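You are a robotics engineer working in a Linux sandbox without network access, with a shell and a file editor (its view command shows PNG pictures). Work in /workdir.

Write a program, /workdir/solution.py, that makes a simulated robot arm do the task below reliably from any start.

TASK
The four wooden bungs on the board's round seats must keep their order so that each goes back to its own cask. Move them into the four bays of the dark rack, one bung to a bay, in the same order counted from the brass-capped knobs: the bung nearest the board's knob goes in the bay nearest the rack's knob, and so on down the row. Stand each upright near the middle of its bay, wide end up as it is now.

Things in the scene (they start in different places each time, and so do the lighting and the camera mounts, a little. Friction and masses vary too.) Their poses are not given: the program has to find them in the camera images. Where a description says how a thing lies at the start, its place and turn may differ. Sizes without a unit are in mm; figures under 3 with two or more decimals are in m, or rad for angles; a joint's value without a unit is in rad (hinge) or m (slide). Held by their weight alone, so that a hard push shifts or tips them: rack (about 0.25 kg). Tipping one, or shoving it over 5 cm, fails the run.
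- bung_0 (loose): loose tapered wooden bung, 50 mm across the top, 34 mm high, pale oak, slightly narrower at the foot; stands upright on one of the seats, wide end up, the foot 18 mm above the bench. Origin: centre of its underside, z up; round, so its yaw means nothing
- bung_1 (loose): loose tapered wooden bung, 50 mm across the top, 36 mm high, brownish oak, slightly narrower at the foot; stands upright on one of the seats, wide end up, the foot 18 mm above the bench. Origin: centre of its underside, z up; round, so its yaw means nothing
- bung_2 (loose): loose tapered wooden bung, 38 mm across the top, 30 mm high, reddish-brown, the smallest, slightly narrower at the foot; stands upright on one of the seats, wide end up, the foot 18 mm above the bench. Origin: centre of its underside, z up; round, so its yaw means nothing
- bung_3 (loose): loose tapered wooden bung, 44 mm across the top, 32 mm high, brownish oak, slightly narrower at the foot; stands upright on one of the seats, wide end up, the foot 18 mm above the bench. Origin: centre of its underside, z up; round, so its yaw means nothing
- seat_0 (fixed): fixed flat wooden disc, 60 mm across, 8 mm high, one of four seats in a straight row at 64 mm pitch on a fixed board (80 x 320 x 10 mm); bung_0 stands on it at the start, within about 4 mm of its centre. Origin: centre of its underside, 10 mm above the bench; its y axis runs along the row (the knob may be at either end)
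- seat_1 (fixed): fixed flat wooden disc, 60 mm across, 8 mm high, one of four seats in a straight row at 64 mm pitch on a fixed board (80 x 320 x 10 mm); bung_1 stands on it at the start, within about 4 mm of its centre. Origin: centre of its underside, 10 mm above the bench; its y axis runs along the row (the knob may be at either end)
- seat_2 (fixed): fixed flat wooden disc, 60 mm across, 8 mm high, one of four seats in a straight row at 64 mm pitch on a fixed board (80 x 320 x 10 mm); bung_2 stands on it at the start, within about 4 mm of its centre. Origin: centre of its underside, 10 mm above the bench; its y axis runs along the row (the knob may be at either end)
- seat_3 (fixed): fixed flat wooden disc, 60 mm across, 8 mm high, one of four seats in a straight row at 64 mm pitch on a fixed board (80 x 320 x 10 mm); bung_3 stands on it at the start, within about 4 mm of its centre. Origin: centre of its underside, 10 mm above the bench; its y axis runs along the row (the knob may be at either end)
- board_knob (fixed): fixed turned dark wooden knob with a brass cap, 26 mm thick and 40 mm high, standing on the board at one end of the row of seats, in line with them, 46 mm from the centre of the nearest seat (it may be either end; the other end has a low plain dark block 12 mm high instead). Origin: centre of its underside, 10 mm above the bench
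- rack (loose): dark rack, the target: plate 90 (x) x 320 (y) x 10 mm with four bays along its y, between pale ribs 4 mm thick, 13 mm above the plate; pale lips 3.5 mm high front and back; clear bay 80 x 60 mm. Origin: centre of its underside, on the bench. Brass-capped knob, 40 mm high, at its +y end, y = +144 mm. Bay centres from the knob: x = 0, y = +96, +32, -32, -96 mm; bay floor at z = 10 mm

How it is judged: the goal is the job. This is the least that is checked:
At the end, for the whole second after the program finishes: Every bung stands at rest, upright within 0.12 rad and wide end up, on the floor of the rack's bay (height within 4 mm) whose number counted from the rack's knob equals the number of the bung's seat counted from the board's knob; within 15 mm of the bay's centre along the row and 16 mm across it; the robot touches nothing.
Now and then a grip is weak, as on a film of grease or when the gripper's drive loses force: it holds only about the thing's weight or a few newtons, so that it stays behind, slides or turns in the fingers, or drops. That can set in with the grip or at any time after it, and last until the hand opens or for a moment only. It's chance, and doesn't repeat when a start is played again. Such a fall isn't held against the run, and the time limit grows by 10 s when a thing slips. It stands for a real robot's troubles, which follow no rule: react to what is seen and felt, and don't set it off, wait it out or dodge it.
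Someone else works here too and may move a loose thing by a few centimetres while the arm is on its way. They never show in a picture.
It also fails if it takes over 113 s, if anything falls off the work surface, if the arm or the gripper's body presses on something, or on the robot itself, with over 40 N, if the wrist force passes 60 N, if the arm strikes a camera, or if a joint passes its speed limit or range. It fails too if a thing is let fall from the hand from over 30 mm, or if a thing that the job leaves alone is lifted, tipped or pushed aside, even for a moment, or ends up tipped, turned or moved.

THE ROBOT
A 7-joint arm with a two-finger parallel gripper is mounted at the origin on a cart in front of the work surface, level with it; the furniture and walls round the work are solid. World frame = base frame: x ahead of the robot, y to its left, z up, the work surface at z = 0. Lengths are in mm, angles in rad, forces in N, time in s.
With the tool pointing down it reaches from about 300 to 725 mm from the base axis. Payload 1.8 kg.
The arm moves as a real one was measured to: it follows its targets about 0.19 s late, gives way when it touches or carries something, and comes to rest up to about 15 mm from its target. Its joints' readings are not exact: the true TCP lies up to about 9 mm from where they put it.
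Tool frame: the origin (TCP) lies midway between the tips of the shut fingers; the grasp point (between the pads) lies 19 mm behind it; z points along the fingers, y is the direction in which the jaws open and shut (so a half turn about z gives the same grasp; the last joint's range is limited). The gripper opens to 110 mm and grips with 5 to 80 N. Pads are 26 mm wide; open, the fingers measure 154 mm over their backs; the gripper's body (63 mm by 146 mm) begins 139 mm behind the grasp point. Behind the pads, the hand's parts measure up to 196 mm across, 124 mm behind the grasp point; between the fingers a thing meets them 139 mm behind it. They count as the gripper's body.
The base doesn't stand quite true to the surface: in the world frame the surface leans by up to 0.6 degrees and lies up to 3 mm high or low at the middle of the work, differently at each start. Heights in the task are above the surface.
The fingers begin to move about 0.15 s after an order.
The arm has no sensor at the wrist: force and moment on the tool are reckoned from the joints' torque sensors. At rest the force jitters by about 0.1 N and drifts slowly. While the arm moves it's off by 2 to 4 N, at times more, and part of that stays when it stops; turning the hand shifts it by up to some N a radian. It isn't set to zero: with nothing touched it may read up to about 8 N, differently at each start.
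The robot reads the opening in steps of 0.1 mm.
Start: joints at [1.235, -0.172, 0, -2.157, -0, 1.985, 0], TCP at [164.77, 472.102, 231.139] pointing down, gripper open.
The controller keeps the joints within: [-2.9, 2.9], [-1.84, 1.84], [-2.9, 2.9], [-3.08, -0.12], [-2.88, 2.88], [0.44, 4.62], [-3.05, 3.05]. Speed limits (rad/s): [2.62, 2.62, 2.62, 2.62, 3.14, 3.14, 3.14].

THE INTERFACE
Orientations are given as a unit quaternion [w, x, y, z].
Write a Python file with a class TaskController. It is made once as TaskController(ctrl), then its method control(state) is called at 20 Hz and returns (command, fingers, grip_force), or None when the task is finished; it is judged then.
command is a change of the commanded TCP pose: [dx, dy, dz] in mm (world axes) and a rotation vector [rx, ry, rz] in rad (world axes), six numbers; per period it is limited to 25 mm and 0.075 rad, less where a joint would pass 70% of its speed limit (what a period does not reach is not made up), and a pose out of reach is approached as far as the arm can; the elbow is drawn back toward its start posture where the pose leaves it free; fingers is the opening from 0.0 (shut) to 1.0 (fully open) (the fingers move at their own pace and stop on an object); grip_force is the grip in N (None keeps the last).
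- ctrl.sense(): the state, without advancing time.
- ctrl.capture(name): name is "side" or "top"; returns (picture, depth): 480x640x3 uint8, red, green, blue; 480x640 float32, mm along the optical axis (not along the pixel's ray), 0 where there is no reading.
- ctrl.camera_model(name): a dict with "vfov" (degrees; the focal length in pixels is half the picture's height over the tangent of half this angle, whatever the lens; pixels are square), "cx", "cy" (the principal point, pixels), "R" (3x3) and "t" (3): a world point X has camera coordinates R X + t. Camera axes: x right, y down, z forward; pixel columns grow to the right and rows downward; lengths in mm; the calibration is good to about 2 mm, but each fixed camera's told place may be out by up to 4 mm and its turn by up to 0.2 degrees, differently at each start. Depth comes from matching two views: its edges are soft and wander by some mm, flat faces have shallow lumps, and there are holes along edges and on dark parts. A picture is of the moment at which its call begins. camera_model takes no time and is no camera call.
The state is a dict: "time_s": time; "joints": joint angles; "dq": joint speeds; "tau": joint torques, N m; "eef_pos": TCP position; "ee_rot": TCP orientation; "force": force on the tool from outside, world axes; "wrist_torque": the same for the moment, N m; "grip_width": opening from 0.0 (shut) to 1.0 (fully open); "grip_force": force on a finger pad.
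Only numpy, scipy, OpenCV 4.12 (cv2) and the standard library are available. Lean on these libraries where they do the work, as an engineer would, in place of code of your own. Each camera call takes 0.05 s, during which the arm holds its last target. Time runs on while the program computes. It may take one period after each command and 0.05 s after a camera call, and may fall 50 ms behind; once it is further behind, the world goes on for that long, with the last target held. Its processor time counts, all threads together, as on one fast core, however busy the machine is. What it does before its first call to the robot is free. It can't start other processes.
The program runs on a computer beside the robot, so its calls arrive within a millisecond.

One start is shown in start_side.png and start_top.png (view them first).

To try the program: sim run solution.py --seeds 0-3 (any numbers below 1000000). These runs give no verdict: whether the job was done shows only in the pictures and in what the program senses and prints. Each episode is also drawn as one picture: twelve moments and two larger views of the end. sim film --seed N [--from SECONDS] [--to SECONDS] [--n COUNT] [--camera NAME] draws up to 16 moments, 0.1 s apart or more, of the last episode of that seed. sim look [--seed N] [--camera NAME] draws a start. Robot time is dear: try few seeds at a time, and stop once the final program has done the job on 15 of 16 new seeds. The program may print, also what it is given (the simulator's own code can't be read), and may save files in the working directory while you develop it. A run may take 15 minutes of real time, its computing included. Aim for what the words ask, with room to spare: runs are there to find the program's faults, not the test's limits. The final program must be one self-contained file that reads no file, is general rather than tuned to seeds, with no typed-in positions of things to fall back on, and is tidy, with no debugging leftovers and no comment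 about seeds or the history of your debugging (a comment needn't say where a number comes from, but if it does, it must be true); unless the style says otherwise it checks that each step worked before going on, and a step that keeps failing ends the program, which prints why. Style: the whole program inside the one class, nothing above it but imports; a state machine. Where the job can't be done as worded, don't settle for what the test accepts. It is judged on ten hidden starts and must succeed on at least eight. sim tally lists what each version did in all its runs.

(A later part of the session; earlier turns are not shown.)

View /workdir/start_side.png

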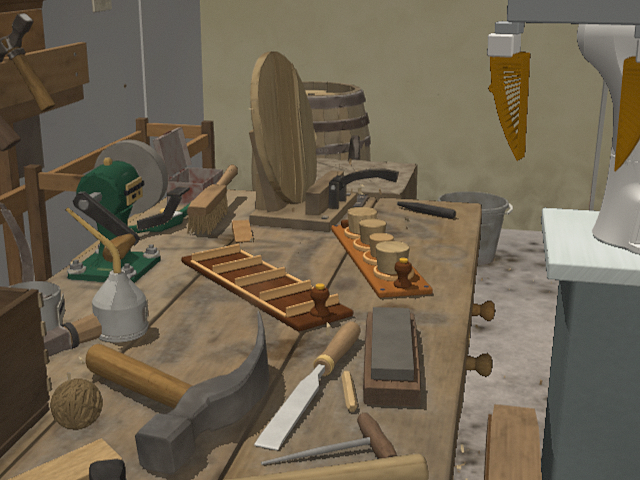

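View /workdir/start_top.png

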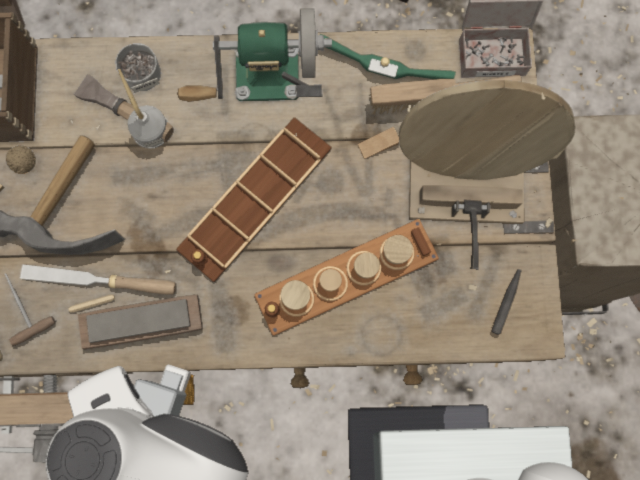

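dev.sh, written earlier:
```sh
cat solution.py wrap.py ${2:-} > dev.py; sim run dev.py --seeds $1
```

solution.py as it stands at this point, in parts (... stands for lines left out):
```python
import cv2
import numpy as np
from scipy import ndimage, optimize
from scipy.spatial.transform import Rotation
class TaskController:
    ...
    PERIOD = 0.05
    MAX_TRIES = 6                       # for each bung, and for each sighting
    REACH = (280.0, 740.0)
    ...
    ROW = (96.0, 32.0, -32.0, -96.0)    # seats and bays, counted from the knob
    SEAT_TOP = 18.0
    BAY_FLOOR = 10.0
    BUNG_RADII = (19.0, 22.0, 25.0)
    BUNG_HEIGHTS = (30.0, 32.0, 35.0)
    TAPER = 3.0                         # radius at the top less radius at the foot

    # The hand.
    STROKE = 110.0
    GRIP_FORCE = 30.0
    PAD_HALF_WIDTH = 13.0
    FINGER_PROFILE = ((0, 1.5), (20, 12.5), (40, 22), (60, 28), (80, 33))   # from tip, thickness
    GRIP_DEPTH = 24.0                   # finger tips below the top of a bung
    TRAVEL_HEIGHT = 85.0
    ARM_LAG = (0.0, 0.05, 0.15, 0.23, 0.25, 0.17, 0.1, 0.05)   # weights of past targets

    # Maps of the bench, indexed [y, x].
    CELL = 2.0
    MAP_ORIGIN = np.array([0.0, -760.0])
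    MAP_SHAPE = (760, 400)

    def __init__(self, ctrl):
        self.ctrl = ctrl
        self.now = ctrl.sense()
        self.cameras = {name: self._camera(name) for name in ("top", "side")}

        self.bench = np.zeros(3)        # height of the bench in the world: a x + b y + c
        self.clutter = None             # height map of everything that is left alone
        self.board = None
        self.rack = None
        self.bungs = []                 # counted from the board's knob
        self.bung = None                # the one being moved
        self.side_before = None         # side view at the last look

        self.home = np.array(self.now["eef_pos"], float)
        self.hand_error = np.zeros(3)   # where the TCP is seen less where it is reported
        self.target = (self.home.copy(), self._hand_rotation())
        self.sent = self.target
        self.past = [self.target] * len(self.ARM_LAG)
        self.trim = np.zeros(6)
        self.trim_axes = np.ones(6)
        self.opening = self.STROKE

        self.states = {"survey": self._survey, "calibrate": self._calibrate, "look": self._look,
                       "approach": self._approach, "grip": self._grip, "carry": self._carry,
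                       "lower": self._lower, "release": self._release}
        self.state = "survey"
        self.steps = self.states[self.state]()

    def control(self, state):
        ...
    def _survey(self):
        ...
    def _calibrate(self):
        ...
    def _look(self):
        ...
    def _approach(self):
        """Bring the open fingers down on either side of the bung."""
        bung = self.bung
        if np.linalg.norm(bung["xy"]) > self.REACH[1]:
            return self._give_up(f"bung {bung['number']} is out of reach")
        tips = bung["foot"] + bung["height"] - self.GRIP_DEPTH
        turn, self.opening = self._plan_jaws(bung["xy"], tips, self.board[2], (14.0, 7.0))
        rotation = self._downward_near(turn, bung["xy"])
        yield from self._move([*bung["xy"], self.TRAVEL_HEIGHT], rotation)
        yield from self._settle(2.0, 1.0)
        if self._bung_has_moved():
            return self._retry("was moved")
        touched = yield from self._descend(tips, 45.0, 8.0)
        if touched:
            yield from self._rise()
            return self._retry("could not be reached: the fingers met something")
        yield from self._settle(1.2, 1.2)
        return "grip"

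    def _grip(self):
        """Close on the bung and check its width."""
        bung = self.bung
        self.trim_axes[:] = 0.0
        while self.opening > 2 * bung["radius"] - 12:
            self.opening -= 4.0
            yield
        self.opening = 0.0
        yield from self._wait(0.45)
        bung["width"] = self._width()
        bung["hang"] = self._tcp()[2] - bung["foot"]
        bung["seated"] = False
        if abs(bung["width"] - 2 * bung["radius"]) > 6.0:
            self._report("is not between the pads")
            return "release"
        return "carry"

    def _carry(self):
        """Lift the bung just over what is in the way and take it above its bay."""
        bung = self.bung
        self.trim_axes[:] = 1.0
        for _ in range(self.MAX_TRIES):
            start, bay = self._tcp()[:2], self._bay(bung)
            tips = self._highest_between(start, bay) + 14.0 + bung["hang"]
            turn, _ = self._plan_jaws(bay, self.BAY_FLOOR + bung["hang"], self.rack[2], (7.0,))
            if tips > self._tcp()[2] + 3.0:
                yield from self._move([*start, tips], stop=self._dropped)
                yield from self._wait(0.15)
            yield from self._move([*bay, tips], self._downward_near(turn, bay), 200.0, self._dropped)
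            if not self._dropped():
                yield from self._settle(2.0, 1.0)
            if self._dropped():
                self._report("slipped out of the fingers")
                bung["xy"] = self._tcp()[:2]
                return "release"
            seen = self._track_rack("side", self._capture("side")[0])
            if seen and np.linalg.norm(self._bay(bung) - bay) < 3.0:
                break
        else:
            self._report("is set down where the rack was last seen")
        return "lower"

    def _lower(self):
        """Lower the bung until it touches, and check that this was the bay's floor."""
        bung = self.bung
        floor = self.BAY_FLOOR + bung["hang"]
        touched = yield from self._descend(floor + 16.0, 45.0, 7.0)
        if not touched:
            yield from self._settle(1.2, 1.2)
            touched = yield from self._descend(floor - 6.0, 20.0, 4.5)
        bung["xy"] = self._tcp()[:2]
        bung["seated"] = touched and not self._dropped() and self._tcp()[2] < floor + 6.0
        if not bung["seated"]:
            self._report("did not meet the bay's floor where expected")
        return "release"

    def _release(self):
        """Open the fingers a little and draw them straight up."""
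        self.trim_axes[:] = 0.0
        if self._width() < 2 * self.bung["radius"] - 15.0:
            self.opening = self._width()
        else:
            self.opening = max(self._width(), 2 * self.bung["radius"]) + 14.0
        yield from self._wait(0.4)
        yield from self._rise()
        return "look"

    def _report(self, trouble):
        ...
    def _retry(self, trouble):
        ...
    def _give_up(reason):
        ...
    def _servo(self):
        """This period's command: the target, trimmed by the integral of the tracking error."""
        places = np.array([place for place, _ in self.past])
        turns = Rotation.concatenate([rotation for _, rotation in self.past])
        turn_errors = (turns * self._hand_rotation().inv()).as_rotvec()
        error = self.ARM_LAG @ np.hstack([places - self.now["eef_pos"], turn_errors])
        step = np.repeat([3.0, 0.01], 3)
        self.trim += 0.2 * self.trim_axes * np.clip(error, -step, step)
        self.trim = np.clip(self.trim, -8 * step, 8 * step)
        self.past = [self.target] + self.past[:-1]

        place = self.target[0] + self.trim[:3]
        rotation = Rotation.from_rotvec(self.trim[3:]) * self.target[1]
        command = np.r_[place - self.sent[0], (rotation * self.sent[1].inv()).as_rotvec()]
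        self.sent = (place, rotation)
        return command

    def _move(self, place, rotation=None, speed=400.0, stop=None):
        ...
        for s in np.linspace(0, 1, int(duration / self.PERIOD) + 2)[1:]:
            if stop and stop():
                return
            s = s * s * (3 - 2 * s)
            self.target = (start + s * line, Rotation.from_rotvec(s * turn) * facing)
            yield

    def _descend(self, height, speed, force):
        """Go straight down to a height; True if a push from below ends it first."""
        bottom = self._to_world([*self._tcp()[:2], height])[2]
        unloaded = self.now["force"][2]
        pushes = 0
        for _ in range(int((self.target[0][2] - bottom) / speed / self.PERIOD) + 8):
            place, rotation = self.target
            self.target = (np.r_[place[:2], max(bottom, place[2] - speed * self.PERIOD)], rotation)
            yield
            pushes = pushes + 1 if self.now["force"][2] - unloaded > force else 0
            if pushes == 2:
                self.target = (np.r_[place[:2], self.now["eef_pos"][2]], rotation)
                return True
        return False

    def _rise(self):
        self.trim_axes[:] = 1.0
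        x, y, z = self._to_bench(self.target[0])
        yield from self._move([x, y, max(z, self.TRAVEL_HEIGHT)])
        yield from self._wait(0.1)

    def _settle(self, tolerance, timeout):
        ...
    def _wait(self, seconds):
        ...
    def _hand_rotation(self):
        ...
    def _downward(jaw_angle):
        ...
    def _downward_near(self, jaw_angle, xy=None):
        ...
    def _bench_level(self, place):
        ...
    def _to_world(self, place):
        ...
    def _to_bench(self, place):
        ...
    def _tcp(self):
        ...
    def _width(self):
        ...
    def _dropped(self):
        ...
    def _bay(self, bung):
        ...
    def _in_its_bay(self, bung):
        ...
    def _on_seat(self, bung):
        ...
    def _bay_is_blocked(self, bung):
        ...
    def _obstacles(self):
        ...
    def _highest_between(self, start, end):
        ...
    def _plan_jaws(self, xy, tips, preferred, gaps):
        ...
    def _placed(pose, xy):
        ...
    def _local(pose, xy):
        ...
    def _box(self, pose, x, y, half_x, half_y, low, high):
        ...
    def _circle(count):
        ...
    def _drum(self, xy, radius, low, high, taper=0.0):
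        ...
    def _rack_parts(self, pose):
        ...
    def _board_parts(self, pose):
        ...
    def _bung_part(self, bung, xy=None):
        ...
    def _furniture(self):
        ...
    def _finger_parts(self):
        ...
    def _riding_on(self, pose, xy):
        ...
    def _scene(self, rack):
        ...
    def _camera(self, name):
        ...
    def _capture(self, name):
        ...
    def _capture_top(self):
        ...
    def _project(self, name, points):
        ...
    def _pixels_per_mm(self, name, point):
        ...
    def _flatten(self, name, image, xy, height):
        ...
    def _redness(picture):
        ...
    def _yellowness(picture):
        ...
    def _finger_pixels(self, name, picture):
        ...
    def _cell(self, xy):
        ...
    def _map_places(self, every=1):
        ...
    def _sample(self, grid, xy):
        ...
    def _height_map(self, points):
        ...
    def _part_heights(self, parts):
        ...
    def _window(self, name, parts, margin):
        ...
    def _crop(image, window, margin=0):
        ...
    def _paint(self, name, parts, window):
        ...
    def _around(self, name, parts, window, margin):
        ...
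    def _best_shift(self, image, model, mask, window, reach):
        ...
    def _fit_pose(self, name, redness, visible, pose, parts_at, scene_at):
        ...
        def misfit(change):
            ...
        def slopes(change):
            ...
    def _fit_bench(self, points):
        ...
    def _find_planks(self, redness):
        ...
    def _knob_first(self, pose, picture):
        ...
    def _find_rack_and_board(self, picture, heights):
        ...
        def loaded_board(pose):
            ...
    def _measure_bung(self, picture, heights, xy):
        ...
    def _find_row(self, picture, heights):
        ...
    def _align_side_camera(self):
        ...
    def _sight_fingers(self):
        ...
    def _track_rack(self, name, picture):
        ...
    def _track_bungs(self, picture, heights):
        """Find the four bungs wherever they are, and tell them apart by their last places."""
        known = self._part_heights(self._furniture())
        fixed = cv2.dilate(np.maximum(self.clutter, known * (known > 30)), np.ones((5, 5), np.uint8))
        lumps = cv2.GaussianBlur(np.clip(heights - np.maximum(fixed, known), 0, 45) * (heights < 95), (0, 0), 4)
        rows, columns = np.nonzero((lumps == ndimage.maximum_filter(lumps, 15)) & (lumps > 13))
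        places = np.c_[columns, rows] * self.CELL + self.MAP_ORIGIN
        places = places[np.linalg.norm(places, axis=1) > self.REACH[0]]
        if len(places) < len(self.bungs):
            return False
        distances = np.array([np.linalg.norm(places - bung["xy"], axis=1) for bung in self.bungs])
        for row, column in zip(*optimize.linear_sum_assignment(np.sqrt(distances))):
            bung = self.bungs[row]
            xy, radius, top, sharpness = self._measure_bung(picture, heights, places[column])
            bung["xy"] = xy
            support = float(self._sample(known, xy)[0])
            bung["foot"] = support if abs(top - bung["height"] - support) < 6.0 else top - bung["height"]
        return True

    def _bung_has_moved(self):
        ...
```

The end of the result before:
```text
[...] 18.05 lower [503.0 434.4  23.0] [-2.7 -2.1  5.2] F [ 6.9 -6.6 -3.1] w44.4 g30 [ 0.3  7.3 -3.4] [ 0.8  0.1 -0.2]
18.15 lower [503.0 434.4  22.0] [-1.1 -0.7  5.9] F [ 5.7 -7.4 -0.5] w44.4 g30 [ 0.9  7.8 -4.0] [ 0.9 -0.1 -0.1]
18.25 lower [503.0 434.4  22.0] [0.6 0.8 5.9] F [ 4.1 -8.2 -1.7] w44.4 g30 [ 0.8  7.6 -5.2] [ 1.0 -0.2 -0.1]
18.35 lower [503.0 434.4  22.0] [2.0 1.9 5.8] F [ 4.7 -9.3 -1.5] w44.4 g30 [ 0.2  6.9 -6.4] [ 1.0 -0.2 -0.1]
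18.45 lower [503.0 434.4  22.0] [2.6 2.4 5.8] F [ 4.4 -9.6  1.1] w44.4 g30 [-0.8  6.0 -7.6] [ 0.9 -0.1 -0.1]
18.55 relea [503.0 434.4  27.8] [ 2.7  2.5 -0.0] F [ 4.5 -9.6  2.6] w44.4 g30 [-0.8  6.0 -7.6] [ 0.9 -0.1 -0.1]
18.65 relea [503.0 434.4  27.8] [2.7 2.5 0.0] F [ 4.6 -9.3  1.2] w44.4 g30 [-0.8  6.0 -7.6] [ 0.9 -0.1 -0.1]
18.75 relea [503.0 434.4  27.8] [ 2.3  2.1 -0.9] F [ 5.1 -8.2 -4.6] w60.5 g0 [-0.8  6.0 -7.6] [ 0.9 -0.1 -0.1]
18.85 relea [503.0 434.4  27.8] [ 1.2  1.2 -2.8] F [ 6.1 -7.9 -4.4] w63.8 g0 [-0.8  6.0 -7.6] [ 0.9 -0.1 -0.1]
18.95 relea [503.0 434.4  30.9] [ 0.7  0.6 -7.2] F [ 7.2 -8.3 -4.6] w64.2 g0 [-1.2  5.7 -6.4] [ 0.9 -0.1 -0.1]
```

```bash
cd /workdir; cat > idn.py <<'E'
import pickle,numpy as np,cv2
from scipy.spatial.transform import Rotation as Ro
np.set_printoptions(precision=2,suppress=True,linewidth=170)
L=pickle.load(open('d2/log.pkl','rb'))['log']
A=[0,0,0,82.5,-82.5,0,88];Dd=[333,0,316,0,384,0,0];AL=np.array([0,-1,1,1,-1,1,1])*np.pi/2
def fk(q):
    R=np.eye(3);p=np.zeros(3);ax=[];o=[]
    for a,d,al,t in zip(A,Dd,AL,q):
        p=p+R[:,0]*a;R=R@Ro.from_euler('XZ',[al,t]).as_matrix();p=p+R[:,2]*d;ax.append(R[:,2]);o.append(p)
    return np.array(ax),np.array(o),R
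if __name__=='__main__':
  for i in(0,200,500):
    ax,o,R=fk(L[i][0]['joints']);print(R.T@(L[i][0]['eef_pos']-o[-1]))
  t=np.array([l[0]['time_s'] for l in L]);Q=np.array([l[0]['joints'] for l in L]);DQ=np.array([l[0]['dq'] for l in L])
  E=[]
  for st,p,q in L:
    ax,o,R=fk(st['joints']);J=np.vstack([np.cross(ax,st['eef_pos']-o).T,ax.T])
    e=np.r_[p-st['eef_pos'],(Ro.from_quat(q)*Ro.from_quat(st['ee_rot'],scalar_first=True).inv()).as_rotvec()]
    E.append(np.linalg.pinv(J)@e)
  E=np.array(E);acc=np.gradient(DQ,t,axis=0)
  im=np.full((800,1600,3),255,'u1')
  for j in range(7):
    m=np.abs(DQ[:,j])>.02;X=np.c_[np.sign(DQ[:,j]),DQ[:,j],acc[:,j],np.ones(len(t))][m]
    c=np.linalg.lstsq(X,E[m,j],rcond=None)[0];print(j+1,c*1000,1000*np.std(X@c-E[m,j]))
    r=E[:,j]-c[1]*DQ[:,j]-c[2]*acc[:,j];x0,y0=200+400*(j%4),200+400*(j//4)
    cv2.line(im,(x0-190,y0),(x0+190,y0),(0,0,0));cv2.line(im,(x0,y0-190),(x0,y0+190),(0,0,0))
    for v,e in zip(DQ[:,j],r):cv2.circle(im,(int(x0+np.clip(v*600,-195,195)),int(y0-np.clip(e*6000,-195,195))),1,(200,0,0))
  cv2.imwrite('a.png',im)
E
python3 idn.py
```

View /workdir/a.png

```text
[  0.   -0.  348.3]
[  0.   -0.  348.3]
[  0.   -0.  348.3]
1 [  1.18 171.65  24.5    4.34] 9.222485827778549
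2 [ 19.41 274.55  38.84 -12.96] 9.303256990209212
3 [ -7.08 261.57  -2.97  -2.09] 9.485962310928612
4 [ 18.58 278.99  32.85 -10.04] 13.750038750093195
5 [ 15.12 243.48  14.7   11.73] 15.787537572441074
6 [ 31.05 195.15  13.32   2.1 ] 9.319658145431664
7 [ 17.34 237.22  20.79  -5.41] 14.413863552230161
```

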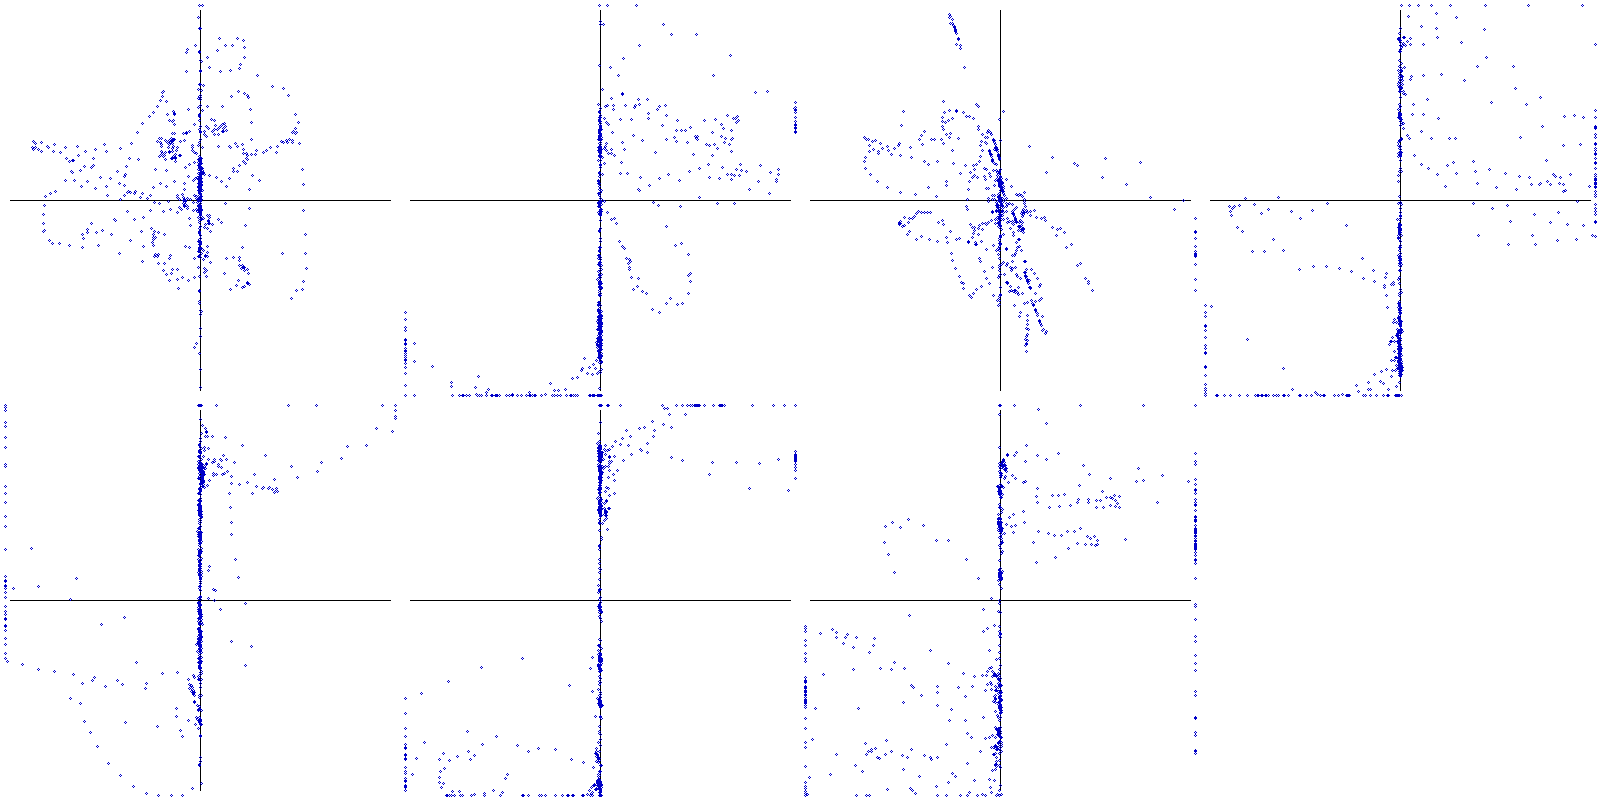

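```bash
cd /workdir; cat > idn2.py <<'E'
from idn import *
from scipy.optimize import least_squares
t=np.array([l[0]['time_s'] for l in L]);n=len(L)
Js=[]
for st,p,q in L:
    ax,o,R=fk(st['joints']);Js.append(np.vstack([np.cross(ax,st['eef_pos']-o).T/1000,ax.T]))
Js=np.array(Js);P=np.array([l[1] for l in L])/1000;Rc=Ro.from_quat([l[2] for l in L]);X=np.array([l[0]['eef_pos'] for l in L])/1000;Rm=Ro.from_quat([l[0]['ee_rot'] for l in L],scalar_first=True)
V=np.vstack([np.zeros(6),np.c_[np.diff(P,axis=0),(Rc[1:]*Rc[:-1].inv()).as_rotvec()]])
N=10;idx=np.arange(N,n)
El=np.array([np.c_[P[idx-k]-X[idx],(Rc[idx-k]*Rm[idx].inv()).as_rotvec()] for k in range(1,N+1)])
Kq=np.array([40,30,50,25,35,25,10.])
def S(play):
    s=np.zeros(7);o=[]
    for J,v in zip(Js,V):
        s=np.clip(s+np.linalg.pinv(J)@v/play,-1,1);o.append(s)
    return np.array(o)
W=np.array([1,1,1,.1,.1,.1])*1000
def model(x,s,kq=Kq):
    w=np.r_[x[:N-1],1-x[:N-1].sum()];f=x[9:16];kx=np.repeat(x[16:18],3);b=x[18:21]
    e=np.tensordot(w,El,1);sl=np.tensordot(w,np.array([s[idx-k] for k in range(1,N+1)]),1)
    J=Js[idx];K=J.transpose(0,2,1)@(kx[:,None]*J)+np.diag(kq)
    pr=(J@np.linalg.solve(K,(sl*f)[...,None]))[...,0]+np.r_[b/1000,0,0,0]
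    return e,pr,w
for kq in(Kq,np.ones(7)*30):
 for play in(.001,.003,.008):
    s=S(play)
    def res(x):
        e,pr,w=model(x,s,kq);return np.r_[((e-pr)*W).ravel(),30*np.diff(np.r_[0,w,0],2)]
    r=least_squares(res,np.r_[np.ones(9)*.1,np.ones(7),750,15,0,0,0],x_scale='jac');e,pr,w=model(r.x,s,kq)
    print(play,'w',w,'f',r.x[9:16],'kx',r.x[16:18],'b',r.x[18:],'\n   ',(e*W).std(0),((e-pr)*W).std(0))
E
python3 idn2.py
```

```text
0.001 w [-0.01  0.04  0.1   0.16  0.22  0.25  0.23  0.13 -0.02 -0.1 ] f [-0.03  0.78 -0.81  0.64  0.69  0.34  0.26] kx [270.62  13.95] b [-3.62  0.23  1.76] 
    [3.68 3.6  2.7  1.12 1.26 1.3 ] [2.62 2.76 2.03 0.99 1.14 0.83]
0.003 w [-0.01  0.03  0.1   0.16  0.22  0.25  0.23  0.13 -0.02 -0.1 ] f [-0.11  0.77 -0.75  0.62  0.77  0.36  0.24] kx [243.51  13.16] b [-3.68  0.3   1.78] 
    [3.66 3.6  2.7  1.12 1.26 1.3 ] [2.76 2.38 2.03 0.83 1.13 0.83]
0.008 w [-0.    0.03  0.09  0.16  0.23  0.27  0.24  0.12 -0.03 -0.1 ] f [-0.2   0.82 -0.58  0.55  0.91  0.34  0.29] kx [216.45  14.52] b [-3.72  0.36  1.69] 
    [3.69 3.59 2.71 1.12 1.27 1.31] [2.85 2.15 1.87 0.78 1.1  0.7 ]
0.001 w [-0.01  0.04  0.1   0.17  0.22  0.25  0.23  0.13 -0.02 -0.1 ] f [-0.16  0.85 -0.85  0.7   0.63  0.44  0.62] kx [304.87  22.71] b [-3.65  0.22  1.76] 
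    [3.68 3.6  2.7  1.12 1.26 1.3 ] [2.6  2.76 2.03 1.01 1.12 0.84]
0.003 w [-0.01  0.03  0.1   0.17  0.22  0.25  0.23  0.13 -0.02 -0.1 ] f [-0.24  0.84 -0.81  0.69  0.7   0.47  0.58] kx [282.04  21.23] b [-3.71  0.29  1.78] 
    [3.66 3.6  2.7  1.12 1.26 1.29] [2.75 2.39 2.02 0.84 1.1  0.84]
0.008 w [-0.01  0.03  0.09  0.16  0.23  0.27  0.24  0.12 -0.03 -0.11] f [-0.36  0.93 -0.68  0.62  0.84  0.45  0.68] kx [266.03  24.16] b [-3.75  0.37  1.7 ] 
    [3.68 3.59 2.71 1.12 1.27 1.31] [2.85 2.16 1.87 0.78 1.07 0.72]
```

```bash
cd /workdir; python3 - <<'E'
s=open('solution.py').read()
def rep(a,b):
    global s
    assert s.count(a)==1,(a,s.count(a));s=s.replace(a,b)
rep("(0.0, 0.05, 0.15, 0.23, 0.25, 0.17, 0.1, 0.05)   # weights of past targets","(0.0, 0.04, 0.1, 0.17, 0.23, 0.25, 0.21, 0.1, -0.02, -0.08)   # weights of past targets")
rep("GRIP_DEPTH = 24.0","GRIP_DEPTH = 23.0")
rep('''        step = np.repeat([3.0, 0.01], 3)
        self.trim += 0.2 * self.trim_axes * np.clip(error, -step, step)
        self.trim = np.clip(self.trim, -8 * step, 8 * step)
''','''        speed = np.linalg.norm(places[1] - places[5]) / (4 * self.PERIOD)
        gain = 0.15 / (1 + (speed / 120) ** 2) if self.trimming else 0.0
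        limit = np.repeat([6.0, 0.02], 3)
        self.trim = np.clip(self.trim + gain * np.clip(error, -limit, limit), -3 * limit, 3 * limit)
''')
rep("self.trim_axes = np.ones(6)","self.trimming = True")
s=s.replace("self.trim_axes[:] = 0.0","self.trimming = False").replace("self.trim_axes[:] = 1.0","self.trimming = True")
a=s.index("    def _descend");b=s.index("    def _rise")
s=s[:a]+'''    def _descend(self, height, overrun=0.0):
        """Go down, slowing towards a height and pressing on by overrun; True on contact.

        The force reading wanders while the arm moves, so contact also needs the hand to stall.
        """
        goal = self._to_world([*self._tcp()[:2], height])[2]
        forces, levels = [], []
        at_bottom = 0
        while at_bottom < 6:
            place, rotation = self.target
            speed = np.clip(2.0 * (place[2] - goal), 22.0, 70.0)
            if np.linalg.norm(self.now["eef_pos"][:2] - place[:2]) > 4.0 and place[2] - goal < 35.0:
                speed = 10.0
            level = max(goal - overrun, place[2] - speed * self.PERIOD)
            at_bottom += level == goal - overrun
            self.target = (np.r_[place[:2], level], rotation)
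            yield
            forces.append(self.now["force"][2])
            levels.append(self.now["eef_pos"][2])
            push = min(forces[-2:]) - np.median(forces)
            stalled = len(levels) > 8 and levels[-4] - levels[-1] < 1.0
            if push > 12.0 or (stalled and push > 3.5):
                self.target = (np.r_[place[:2], levels[-1]], rotation)
                return True
        return False

'''+s[b:]
rep('''        yield from self._settle(2.0, 1.0)
        if self._bung_has_moved''','''        yield from self._settle(4.0, 0.5)
        if self._bung_has_moved''')
rep("self._descend(tips, 45.0, 8.0)","self._descend(tips)")
rep('''        yield from self._settle(1.2, 1.2)
        return "grip"''','''        yield from self._settle(2.0, 0.8)
        return "grip"''')
rep("yield from self._settle(2.0, 1.0)","yield from self._settle(4.0, 0.5)")
rep('''        touched = yield from self._descend(floor + 16.0, 45.0, 7.0)
        if not touched:
            yield from self._settle(1.2, 1.2)
            touched = yield from self._descend(floor - 6.0, 20.0, 4.5)
''','''        touched = yield from self._descend(floor, overrun=12.0)
''')
rep('''if abs(bung["width"] - 2 * bung["radius"]) > 6.0:''','''if not -10.0 < bung["width"] - 2 * bung["radius"] < 4.0:''')
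rep('''support if abs(top - bung["height"] - support) < 6.0 else''','''support if top - bung["height"] < support + 6.0 else''')
rep('''self.opening > 2 * bung["radius"] - 12:
            self.opening -= 4.0''','''self.opening > 2 * bung["radius"] - 6.0:
            self.opening -= 5.0''')
open('solution.py','w').write(s)
E
rm logs/*; bash dev.sh 1-4; for f in logs/*.txt; do echo $f; grep -v "fit top\|jaws swing 0\|bungs" $f | cut -c1-150; done
```

```text
seed 1: ran (60.8 s, 1.95 s of it while the program computed)
  peaks (forces smoothed over 0.04 s; joint_speed as a share of its limit): {'wrist_N': 7.41, 'joint_speed': 0.67}
  printed:
    All four bungs stand in their bays.
    tag 52144071 final [array([ 2. , -2.2]), array([ 1.7, -2.1]), array([ 2.7, -4.1]), array([2.6, 1. ])]
seed 2: ran (58.95 s, 1.9 s of it while the program computed)
  peaks (forces smoothed over 0.04 s; joint_speed as a share of its limit): {'wrist_N': 7.52, 'joint_speed': 0.51}; upsets: ['rack was moved 19 mm at 2.0 s']
  printed:
    All four bungs stand in their bays.
    tag 52074820 final [array([-0.5,  0.4]), array([-0.9,  0.4]), array([-0.6,  1.4]), array([1.1, 1.6])]
seed 3: ran (60.64 s, 1.94 s of it while the program computed)
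  peaks (forces smoothed over 0.04 s; joint_speed as a share of its limit): {'wrist_N': 7.29, 'joint_speed': 0.49}; upsets: ['rack was moved 25 mm at 1.4 s']
  printed:
    All four bungs stand in their bays.
    tag 51904710 final [array([ 0.3, -3.2]), array([ 0.7, -4.3]), array([ 1.2, -2.3]), array([ 3.3, -3. ])]
seed 4: ran (61.86 s, 1.86 s of it while the program computed)
  peaks (forces smoothed over 0.04 s; joint_speed as a share of its limit): {'wrist_N': 7.11, 'joint_speed': 0.55}
  printed:
    All four bungs stand in their bays.
    tag 51961965 final [array([-0.8, -0.7]), array([-1.5,  1.5]), array([-0.6,  2.8]), array([-0.1,  6.2])]
seed 1 drawn, picture: /workdir/pics/film_17_1.png
seed 2 drawn, picture: /workdir/pics/film_17_2.png
seed 3 drawn, picture: /workdir/pics/film_17_3.png
seed 4 drawn, picture: /workdir/pics/film_17_4.png
4 run
logs/51904710.txt
    shift 0.87 [-0.1  1.2]
0.6 calibrate tcp [165.3 472.5 231.4] err [-0.7  0.5  0.3] w 109.9 gf 0.0 F [1.4 0.7 1.7] trim [-0.  0.  0.] 
    shift 0.91 [ 5.5 -0.2]
    shift 0.91 [ 1.7 -3.2]
    hand True [-0.5 -8.8  2.8] [np.float64(0.18493514121510088), np.float64(0.950465939566493)]
3.2 look tcp [449.  257.4 123.9] err [1.8 0.6 0.9] w 30.0 gf 0.0 F [ 1.6 -1.5  0.1] trim [4.3 2.1 2. ] 
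5.9 approach tcp [161.2 467.5 231.6] err [-4.4  4.2 -2.4] w 30.0 gf 0.0 F [ 2.7 -2.6 -0.1] trim [-7.   2.6  1.1] hang 0.0
    shift 0.72 [1.7 2.2]
10.3 grip tcp [565.6 233.3  30.6] err [-1.5 -1.1  0.7] w 77.9 gf 0.0 F [ 1.2 -2.6  1. ] trim [ 0.9  2.1 -3. ] hang 0.0
11.1 carry tcp [565.9 233.   29.8] err [-1.1 -1.4 -1. ] w 44.7 gf 30.0 F [ 0.1 -1.9  0.8] trim [ 1.1  2.3 -2.9] hang 11.8
    fit side 0.92 [-1.1  0.5 -1.1]
14.2 lower tcp [317.7 320.   79.8] err [-0.8 -2.6  4.9] w 44.7 gf 30.0 F [ 1.4 -1.3 -0.2] trim [-3.9  2.1  3.6] hang 11.8
16.3 release tcp [320.2 323.8  20. ] err [1.6 1.2 0. ] w 44.7 gf 30.0 F [-0.1 -2.9  4.6] trim [ 4.5  5.7 -2.2] hang 11.8
17.6 look tcp [325.8 326.9  78.1] err [ 7.8  3.8 -7.3] w 63.9 gf 0.0 F [ 1.3 -1.8 -0.5] trim [-2.9 -0.6  4.4] hang 11.8
19.7 approach tcp [165.9 463.3 231.2] err [ 0.3 -0.1 -2.7] w 63.9 gf 0.0 F [ 1.  -3.2  0.7] trim [-5.9  1.1  0.9] hang 0.0
    shift 0.75 [2.  2.2]
24.4 grip tcp [524.4 279.9  28.4] err [-1.4  0.5 -1.2] w 77.4 gf 0.0 F [ 0.4 -1.1  1.4] trim [ 3.7  1.8 -1.7] hang 0.0
25.2 carry tcp [524.9 279.1  28.4] err [-0.8 -0.3 -2.2] w 46.3 gf 1.1 F [ 0.5 -0.8  0.8] trim [ 3.8  1.8 -1.5] hang 10.4
    fit side 0.92 [-0.7  0.6 -0.9]
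27.8 lower tcp [359.4 271.2  75.5] err [-0.7 -2.6  5.1] w 41.5 gf 29.9 F [ 0.1 -3.4 -1.3] trim [-0.9  0.2  2.4] hang 10.4
29.6 release tcp [361.2 274.5  21.3] err [1.1 0.7 0. ] w 41.5 gf 29.9 F [ 0.5 -2.4  5.9] trim [ 5.3  4.4 -2. ] hang 10.4
30.8 look tcp [367.5 278.8  76.8] err [ 8.   4.4 -8.5] w 63.5 gf 0.0 F [ 0.6 -0.9  0.1] trim [-1.7 -1.2  4.2] hang 10.4
33.0 approach tcp [166.9 463.3 230.9] err [ 1.4 -0.1 -2.9] w 63.5 gf 0.0 F [ 1.3 -1.8  1.6] trim [-5.2  1.   0.6] hang 0.0
    shift 0.72 [2.4 2.3]
37.2 grip tcp [475.1 324.2  25.6] err [-1.1  0.1 -1. ] w 70.9 gf 0.0 F [ 2.1 -1.4  1.4] trim [-0.3  5.1 -3. ] hang 0.0
38.0 carry tcp [475.  324.8  25.6] err [-1.2  0.7 -1.8] w 36.4 gf 30.0 F [ 1.7 -2.1  1.9] trim [-0.1  5.  -2.8] hang 7.6
    fit side 0.92 [-0.6  0.4 -1. ]
40.3 lower tcp [399.4 224.6  68.2] err [-2.7 -0.8  5.4] w 36.4 gf 30.0 F [-0.3 -2.2 -1. ] trim [-0.1 -2.2  2.8] hang 7.6
42.1 release tcp [404.2 225.3  16.6] err [ 2.  -0.2  0. ] w 36.4 gf 29.9 F [-0.4 -4.2  5.7] trim [ 5.8  4.3 -1.7] hang 7.6
43.4 look tcp [409.8 229.9  78. ] err [ 8.2  3.9 -7.2] w 56.9 gf 0.0 F [ 1.  -2.8  0.2] trim [-2.5 -0.3  4.2] hang 7.6
45.8 approach tcp [164.6 464.3 231.2] err [-0.9  0.8 -2.6] w 56.9 gf 0.0 F [ 0.2 -1.5 -0.1] trim [-4.1  0.7  0.7] hang 0.0
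    shift 0.68 [2.4 2.8]
50.0 grip tcp [434.4 369.7  24.1] err [-0.8 -0.3 -0.9] w 65.0 gf 0.0 F [ 1.6 -2.4  1.1] trim [-1.2  6.4 -2.8] hang 0.0
50.8 carry tcp [434.5 370.   24.1] err [-0.7  0.  -1.7] w 33.8 gf 30.0 F [ 1.4 -2.9  1.6] trim [-1.1  6.4 -2.6] hang 6.1
    fit side 0.92 [-0.4 -0.  -0.7]
53.5 lower tcp [442.  179.   62.3] err [-1.9  2.1  4.1] w 34.4 gf 20.8 F [ 0.1 -1.1 -0.4] trim [-1.  -1.3  3. ] hang 6.1
55.6 release tcp [447.9 177.7  10.1] err [4.  0.7 0. ] w 34.7 gf 20.8 F [-1.3 -2.8  5.6] trim [ 3.1  4.9 -6.2] hang 6.1
56.9 look tcp [448.5 180.7  74.5] err [  5.2   3.1 -10.8] w 51.0 gf 0.0 F [ 1.6 -3.4 -0.9] trim [-6.   1.4  0.6] hang 6.1
59.1 done tcp [161.3 463.6 233. ] err [-3.5 -0.1 -1.3] w 51.0 gf 0.0 F [ 2.3 -2.   0.7] trim [-3.3  0.5  0.3] hang 6.1
logs/51961965.txt
    shift 0.85 [-2.9  0.6]
0.6 calibrate tcp [165.3 472.5 228.3] err [-0.7  0.5  0.3] w 109.9 gf 0.0 F [-4.6 -1.2 -0.9] trim [-0. -0. -0.] 
    shift 0.92 [3.8 3.2]
    shift 0.92 [3.  2.5]
    hand True [-4.1 -5.6 -5.1] [np.float64(0.20417203195393085), np.float64(0.7624364078044887)]
3.2 look tcp [462.8 269.  116.2] err [1.8 0.6 1. ] w 30.0 gf 0.0 F [-5.   1.4 -2.9] trim [4.3 2.2 2. ] 
6.0 approach tcp [156.4 471.3 220.5] err [-5.3  5.1 -2.4] w 30.0 gf 0.0 F [-0.5  4.4 -0.9] trim [-6.3  2.1  1.1] hang 0.0
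    shift 0.49 [2.  2.3]
10.2 grip tcp [406.8 159.4  29.3] err [-0.9 -0.4 -0.7] w 78.5 gf 0.0 F [-0.   5.   0.1] trim [ 1.9  0.1 -2.7] hang 0.0
11.0 carry tcp [407.  159.6  29.1] err [-0.7 -0.2 -1.7] w 44.7 gf 29.9 F [-0.7  4.6  0.4] trim [ 2.   0.2 -2.5] hang 11.1
    fit side 0.88 [-0.1  0.  -0.6]
14.1 lower tcp [500.8 373.6  75.6] err [2.4 1.5 1.4] w 44.7 gf 29.9 F [-0.8  4.3 -0.9] trim [ 1.5 -1.6  1.8] hang 11.1
16.0 release tcp [499.6 371.   21.5] err [ 1.1 -1.   0. ] w 44.7 gf 30.0 F [-1.9  4.   3.6] trim [ 1.   3.3 -2.6] hang 11.1
17.2 look tcp [504.8 375.3  78.6] err [ 7.2  3.  -6.8] w 64.4 gf 0.0 F [ 0.1  4.  -1. ] trim [-5.1  2.3  2.9] hang 11.1
19.6 approach tcp [163.3 466.4 222.3] err [ 1.5  0.1 -0.6] w 64.4 gf 0.0 F [-1.   5.9 -0.4] trim [-6.9 -6.2  0.9] hang 0.0
    shift 0.48 [2.2 1.5]
24.0 grip tcp [384.3 219.5  29.4] err [-1.8 -0.7 -0.3] w 77.2 gf 0.0 F [-1.3  4.8  0.2] trim [ 0.2  4.3 -2.8] hang 0.0
24.8 carry tcp [384.4 219.4  28.7] err [-1.6 -0.7 -1.8] w 44.5 gf 29.9 F [-1.1  4.3  1. ] trim [ 0.4  4.4 -2.7] hang 10.7
    fit side 0.89 [-0.1 -0.2 -0.7]
27.5 lower tcp [543.6 323.8  70.3] err [3.4 0.4 1.1] w 44.5 gf 29.9 F [-0.9  4.2  0.5] trim [-3.   5.4  1.3] hang 10.7
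29.4 release tcp [540.3 323.7  21.6] err [0.1 0.3 0. ] w 44.5 gf 29.9 F [-2.3  4.9  4.6] trim [-1.2  6.3 -4.9] hang 10.7
30.6 look tcp [546.2 327.5  78.4] err [ 6.9  3.9 -7. ] w 63.3 gf 0.0 F [-1.1  6.  -0.6] trim [-5.3  3.2  2.5] hang 10.7
33.2 approach tcp [162.8 465.  221.9] err [ 1.  -1.4 -0.9] w 63.3 gf 0.0 F [-1.8  4.8 -0.9] trim [-6.2 -4.   3. ] hang 0.0
    shift 0.44 [2.4 1.3]
37.1 grip tcp [356.7 275.9  24.6] err [-0.3 -0.5 -0.4] w 65.5 gf 0.0 F [ 0.8  4.6 -1.5] trim [-1.1  4.7 -2.7] hang 0.0
37.9 carry tcp [356.7 276.4  24.6] err [-0.4 -0.  -1.2] w 34.7 gf 30.0 F [ 0.4  4.4 -1.6] trim [-1.   4.7 -2.7] hang 6.6
    fit side 0.89 [ 0.2 -0.3 -0.6]
40.9 lower tcp [583.9 277.9  62.9] err [1.9 3.  1.2] w 34.7 gf 30.0 F [-0.1  3.  -1.4] trim [-3.2  6.8  1.4] hang 6.6
42.7 release tcp [581.7 276.   18.3] err [-0.2  1.1  0. ] w 34.7 gf 30.0 F [-1.2  3.6  4. ] trim [ 0.5  4.2 -2.8] hang 6.6
43.9 look tcp [586.5 280.2  80.1] err [ 5.3  4.8 -5.2] w 51.6 gf 0.0 F [ 0.3  4.  -1.7] trim [-3.6 -1.4  2.8] hang 6.6
46.5 approach tcp [165.3 462.3 222.7] err [ 3.5 -4.2 -0.1] w 51.6 gf 0.0 F [-2.4  4.2 -1.7] trim [-5.8 -3.7  3.8] hang 0.0
    shift 0.46 [2.4 1. ]
50.3 grip tcp [334.2 338.5  26.9] err [ 0.7 -1.1 -0.1] w 71.8 gf 0.0 F [-0.3  4.1 -0.4] trim [ 1.3  1.7 -2.7] hang 0.0
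51.1 carry tcp [334.1 338.9  26.7] err [ 0.6 -0.6 -1.1] w 38.4 gf 29.9 F [-0.   3.8 -1.2] trim [ 1.2  1.8 -2.6] hang 8.7
    fit side 0.89 [ 0.7 -1.2 -0.3]
54.7 lower tcp [625.8 229.7  65.4] err [1.9 3.  1.6] w 38.4 gf 29.9 F [-1.5  4.7 -1.2] trim [-2.7  6.6  1.6] hang 8.7
56.6 release tcp [623.3 228.5  20.8] err [-0.5  1.9  0. ] w 38.4 gf 29.8 F [-1.5  3.9  4.5] trim [ 2.   0.5 -4.8] hang 8.7
57.9 look tcp [630.  229.6  80.1] err [ 7.   2.5 -5.2] w 57.9 gf 0.0 F [-0.8  4.7 -0.6] trim [-2.7 -1.9  2.6] hang 8.7
60.3 done tcp [164.1 462.7 222.9] err [ 3.  -4.2 -0.4] w 57.9 gf 0.0 F [-1.3  4.9 -0.9] trim [-5.  -3.8  3.8] hang 8.7
logs/52074820.txt
    shift 0.88 [-0.5  4.1]
0.6 calibrate tcp [165.3 472.5 231.6] err [-0.7  0.5  0.2] w 109.9 gf 0.0 F [-0.  -0.6 -3.8] trim [-0.  0.  0.] 
    shift 0.92 [ 3.  -1.8]
    shift 0.88 [-1.8  0.9]
    hand True [ 3.6 -5.  -2.8] [np.float64(0.19576686536893245), np.float64(1.2405426716431975)]
3.3 look tcp [462.9 220.4 117.9] err [2.1 0.2 0.6] w 30.0 gf 0.0 F [-1.  -2.6 -4.2] trim [4.3 1.3 2.1] 
6.0 approach tcp [165.9 471.2 226. ] err [-3.4  4.3 -2.2] w 30.0 gf 0.0 F [-2.5 -1.4 -2.4] trim [-6.4  2.5  1.1] hang 0.0
    shift 0.70 [3.1 0.6]
9.9 grip tcp [350.4 255.9  29.9] err [-0.3 -0.3 -0.1] w 80.1 gf 0.0 F [-3.1 -0.7 -2.8] trim [ 1.   1.2 -2.5] hang 0.0
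10.7 carry tcp [350.5 256.1  29.7] err [-0.2 -0.1 -1.1] w 44.0 gf 30.0 F [-3.  -1.4 -3.8] trim [ 1.   1.3 -2.5] hang 11.7
    fit side 0.93 [-0.4  0.1 -0.6]
13.0 lower tcp [468.1 342.2  69.1] err [1.3 1.5 1. ] w 44.0 gf 30.0 F [-4.  -2.  -3.6] trim [ 1.5 -0.9  0.9] hang 11.7
14.9 release tcp [467.  340.7  21.5] err [ 0.2 -0.   0. ] w 44.0 gf 29.9 F [-3.  -1.3  1.5] trim [ 2.3  0.9 -3.8] hang 11.7
16.1 look tcp [473.2 344.6  77.5] err [ 7.1  3.6 -7.7] w 66.2 gf 0.0 F [-2.8 -0.8 -3.6] trim [-2.3 -1.6  2.9] hang 11.7
18.4 approach tcp [172.3 463.2 228.6] err [ 2.9 -3.7  0.2] w 66.2 gf 0.0 F [-2.7 -0.  -2.5] trim [-6.1 -2.8  3.6] hang 0.0
    shift 0.66 [2.9 0.6]
22.5 grip tcp [385.5 201.5  24.5] err [-0.6  0.  -0.4] w 65.9 gf 0.0 F [-2.9 -2.5 -3.6] trim [-0.6  3.7 -2.8] hang 0.0
23.3 carry tcp [385.8 201.5  24.4] err [-0.3 -0.  -1.3] w 34.8 gf 30.0 F [-3.4 -2.3 -2.7] trim [-0.6  3.7 -2.7] hang 6.4
    fit side 0.93 [-0.3 -0.3 -0.6]
25.7 lower tcp [509.4 291.1  62.8] err [2.3 0.  1. ] w 34.8 gf 30.0 F [-3.8 -2.1 -3.2] trim [-2.6  5.2  0.7] hang 6.4
27.6 release tcp [507.  291.4  16.3] err [-0.1  0.4  0. ] w 34.8 gf 30.0 F [-4.5 -2.7  1.9] trim [-0.8  5.5 -3.2] hang 6.4
28.8 look tcp [512.4 295.5  78.9] err [ 6.   4.  -6.3] w 51.9 gf 0.0 F [-1.8 -1.8 -1.8] trim [-5.3  1.6  3. ] hang 6.4
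31.2 approach tcp [170.9 463.7 229.4] err [ 1.6 -3.2  0.9] w 51.9 gf 0.0 F [-2.8 -1.5 -4.3] trim [-5.8 -2.1  3.4] hang 0.0
    shift 0.74 [2.5 1.1]
35.6 grip tcp [421.6 144.   26.3] err [-0.7 -0.3 -0.7] w 72.0 gf 0.0 F [-1.9 -1.3 -3.5] trim [ 0.3  3.5 -2.8] hang 0.0
36.5 carry tcp [421.9 144.   26.1] err [-0.5 -0.3 -1.6] w 38.6 gf 29.9 F [-2.1 -1.1 -3.3] trim [ 0.4  3.6 -2.6] hang 8.1
    fit side 0.93 [ 0.1 -0.3 -0.5]
39.0 lower tcp [550.3 240.7  72.6] err [ 2.8 -0.9  1. ] w 38.6 gf 29.9 F [-2.9 -0.4 -3.4] trim [-2.3  5.7  0.8] hang 8.1
40.8 release tcp [547.5 242.1  18. ] err [-0.1  0.5  0. ] w 38.6 gf 30.0 F [-4.8 -0.8  0.1] trim [-0.7  6.1 -2.9] hang 8.1
42.1 look tcp [553.3 244.9  79.2] err [ 6.5  2.9 -5.9] w 58.0 gf 0.0 F [-2.  -0.3 -3.4] trim [-5.5  2.6  3. ] hang 8.1
44.6 approach tcp [168.9 465.  229.3] err [-0.5 -1.9  0.8] w 58.0 gf 0.0 F [-3.7 -1.1 -3.8] trim [-5.4 -1.2  3. ] hang 0.0
    shift 0.74 [2.  0.7]
49.1 grip tcp [456.5  93.7  29.2] err [-0.9 -0.2 -0.7] w 78.3 gf 0.0 F [-2.9 -0.4 -3.5] trim [ 0.7  3.5 -2.9] hang 0.0
49.9 carry tcp [456.7  93.8  29. ] err [-0.7 -0.1 -1.8] w 44.4 gf 29.9 F [-3.1  0.2 -2.5] trim [ 0.8  3.5 -2.8] hang 11.0
    fit side 0.93 [ 0.  -0.3 -0.4]
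52.3 lower tcp [590.4 191.9  64.6] err [2.4 0.  1.2] w 44.4 gf 29.9 F [-2.7 -0.9 -3.2] trim [-0.5  2.6  0.6] hang 11.0
53.8 release tcp [588.6 192.8  26.9] err [0.6 0.9 0. ] w 42.1 gf 30.0 F [-4.9 -0.4  1.7] trim [ 0.9  1.5 -2.6] hang 11.0
55.0 look tcp [593.  194.4  79.3] err [ 5.7  2.  -5.9] w 64.2 gf 0.0 F [-4.1 -1.6 -3.2] trim [-4.1 -1.5  3.7] hang 11.0
57.4 done tcp [170.8 462.5 230. ] err [ 2.  -5.1  1.2] w 64.3 gf 0.0 F [-3.2 -1.2 -4.3] trim [-5.1 -1.5  2.2] hang 11.0
logs/52144071.txt
    shift 0.79 [-0.1 -1.9]
0.6 calibrate tcp [165.3 472.5 230.2] err [-0.8  0.4  0.3] w 109.9 gf 0.0 F [-0.2 -3.5 -1. ] trim [-0. -0. -0.] 
    shift 0.88 [0.7 2.1]
    shift 0.89 [2.6 2.1]
    hand True [-3.2 -1.1 -3.3] [np.float64(0.19073995826765894), np.float64(1.185977220535278)]
3.2 look tcp [499.4 321.8 114.4] err [-3.  -2.3 -2.5] w 30.0 gf 0.0 F [-3.4 -3.5 -3.3] trim [12.  -5.8 -8. ] 
6.0 approach tcp [177.1 471.2 224.8] err [14.2  0.1 -1.9] w 30.0 gf 0.0 F [-7.1 -0.6 -0.9] trim [ 1.3  1.2 -0.2] hang 0.0
    shift 0.66 [2.  2.1]
10.4 grip tcp [626.7 285.4  29.8] err [-0.6 -0.4 -0.2] w 78.2 gf 0.0 F [-5.7 -0.3 -0. ] trim [-8.7  8.6 -5.7] hang 0.0
11.2 carry tcp [626.8 285.9  28.7] err [-0.5  0.  -2.2] w 44.4 gf 29.9 F [-5.5 -0.2  3. ] trim [-8.6  8.6 -5.5] hang 10.7
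    fit side 0.80 [-0.2 -0.9 -0.7]
14.3 lower tcp [377.6 356.5  75.9] err [-1.  -3.3  4.8] w 44.4 gf 30.0 F [-5.5  0.1 -1. ] trim [-13.7   5.    0.7] hang 10.7
16.2 release tcp [379.5 361.9  20.1] err [0.9 2.2 0. ] w 44.4 gf 30.0 F [-9.3 -2.1  6.7] trim [-4.7  9.7 -6.2] hang 10.7
17.5 look tcp [386.  364.4  79. ] err [ 8.1  4.3 -6.4] w 64.2 gf 0.0 F [-6.   0.3 -0.4] trim [-11.8   2.6   1.3] hang 10.7
19.6 approach tcp [163.9 467.5 227.5] err [ 1.  -3.7  0.8] w 64.2 gf 0.0 F [-5.8 -1.3 -1.5] trim [-15.3   1.2   0.4] hang 0.0
    shift 0.67 [1.6 2.3]
23.9 grip tcp [588.8 334.8  27.3] err [-1.5  0.5  0.4] w 71.7 gf 0.0 F [-5.4  0.2 -0.7] trim [-7.   4.3 -5.6] hang 0.0
24.7 carry tcp [589.4 333.9  26.9] err [-0.9 -0.4 -0.9] w 38.6 gf 29.9 F [-6.7  0.5  1.2] trim [-6.9  4.3 -5.6] hang 8.9
    fit side 0.80 [-0.  -0.7 -0.6]
27.3 lower tcp [422.  310.6  72.4] err [-1.4 -3.2  5. ] w 38.6 gf 29.9 F [-6.5 -0.6 -2.3] trim [-10.1   2.2  -0.2] hang 8.9
29.2 release tcp [424.3 314.8  18.8] err [0.9 0.9 0. ] w 38.6 gf 29.9 F [-6.9  0.3  5.3] trim [-3.   7.  -6.2] hang 8.9
30.5 look tcp [431.2 318.6  78.9] err [ 8.5  4.3 -6.4] w 57.8 gf 0.0 F [-5.   1.6 -0.7] trim [-10.    1.    1.2] hang 8.9
32.8 approach tcp [165.2 466.8 227.1] err [ 2.3 -4.5  0.5] w 57.8 gf 0.0 F [-7.7 -0.4 -0.2] trim [-15.1   1.5   0.1] hang 0.0
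    shift 0.63 [2.1 2.3]
37.1 grip tcp [540.5 383.3  24.1] err [-1.5  0.6 -0.9] w 65.7 gf 0.0 F [-6.1 -0.6  0.5] trim [-7.6  7.2 -5.6] hang 0.0
37.9 carry tcp [540.4 383.8  24.1] err [-1.5  1.2 -1.7] w 34.7 gf 30.0 F [-6.  -0.6  0.6] trim [-7.3  7.  -5.4] hang 6.1
    fit side 0.80 [ 0.4 -1.1 -0.7]
40.3 lower tcp [464.8 266.6  74.2] err [-3.4 -1.5  4.7] w 34.7 gf 30.0 F [-7.4  0.3 -1.4] trim [-10.4   0.8   0.2] hang 6.1
42.3 release tcp [470.  268.1  16.3] err [ 1.7 -0.   0. ] w 34.7 gf 30.0 F [-7.7 -1.   5.7] trim [-3.4  7.9 -6.1] hang 6.1
43.6 look tcp [476.5 272.8  78.9] err [ 9.1  4.2 -6.4] w 51.8 gf 0.0 F [-5.7 -0.1 -1.5] trim [-10.7   2.9   0.9] hang 6.1
46.0 approach tcp [163.9 468.5 226. ] err [ 1.  -2.9 -0.6] w 51.8 gf 0.0 F [-7.2 -1.  -0.3] trim [-14.5   2.1  -0.4] hang 0.0
    shift 0.62 [2.2 2.1]
50.3 grip tcp [506.2 430.1  28.8] err [-1.  -0.5 -1. ] w 77.8 gf 0.0 F [-7.   0.1  1. ] trim [-9.9 10.9 -5.5] hang 0.0
51.1 carry tcp [506.2 430.5  28.8] err [-1.  -0.1 -1.8] w 44.5 gf 29.9 F [-6.6 -0.3  2.2] trim [-9.8 10.9 -5.3] hang 10.8
    fit side 0.80 [ 0.3 -1.7 -0.6]
53.7 lower tcp [509.8 221.2  66.2] err [-3.3 -1.3  4.8] w 44.5 gf 29.9 F [-7.4  0.9 -1.4] trim [-15.9   8.1   1.5] hang 10.8
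55.7 release tcp [514.8 223.7  21.5] err [1.7 1.2 0. ] w 44.5 gf 29.9 F [-6.5  0.8  3.3] trim [-4.1  9.6 -4.5] hang 10.8
56.9 look tcp [520.8 228.   77.9] err [ 8.4  5.  -7.4] w 63.7 gf 0.0 F [-7.  -0.1  0. ] trim [-11.3   3.6   0.8] hang 10.8
59.2 done tcp [163.3 467.  227.6] err [ 1.2 -4.4  0.6] w 63.7 gf 0.0 F [-7.  -1.3 -0.9] trim [-13.9   1.8  -1.2] hang 10.8
```

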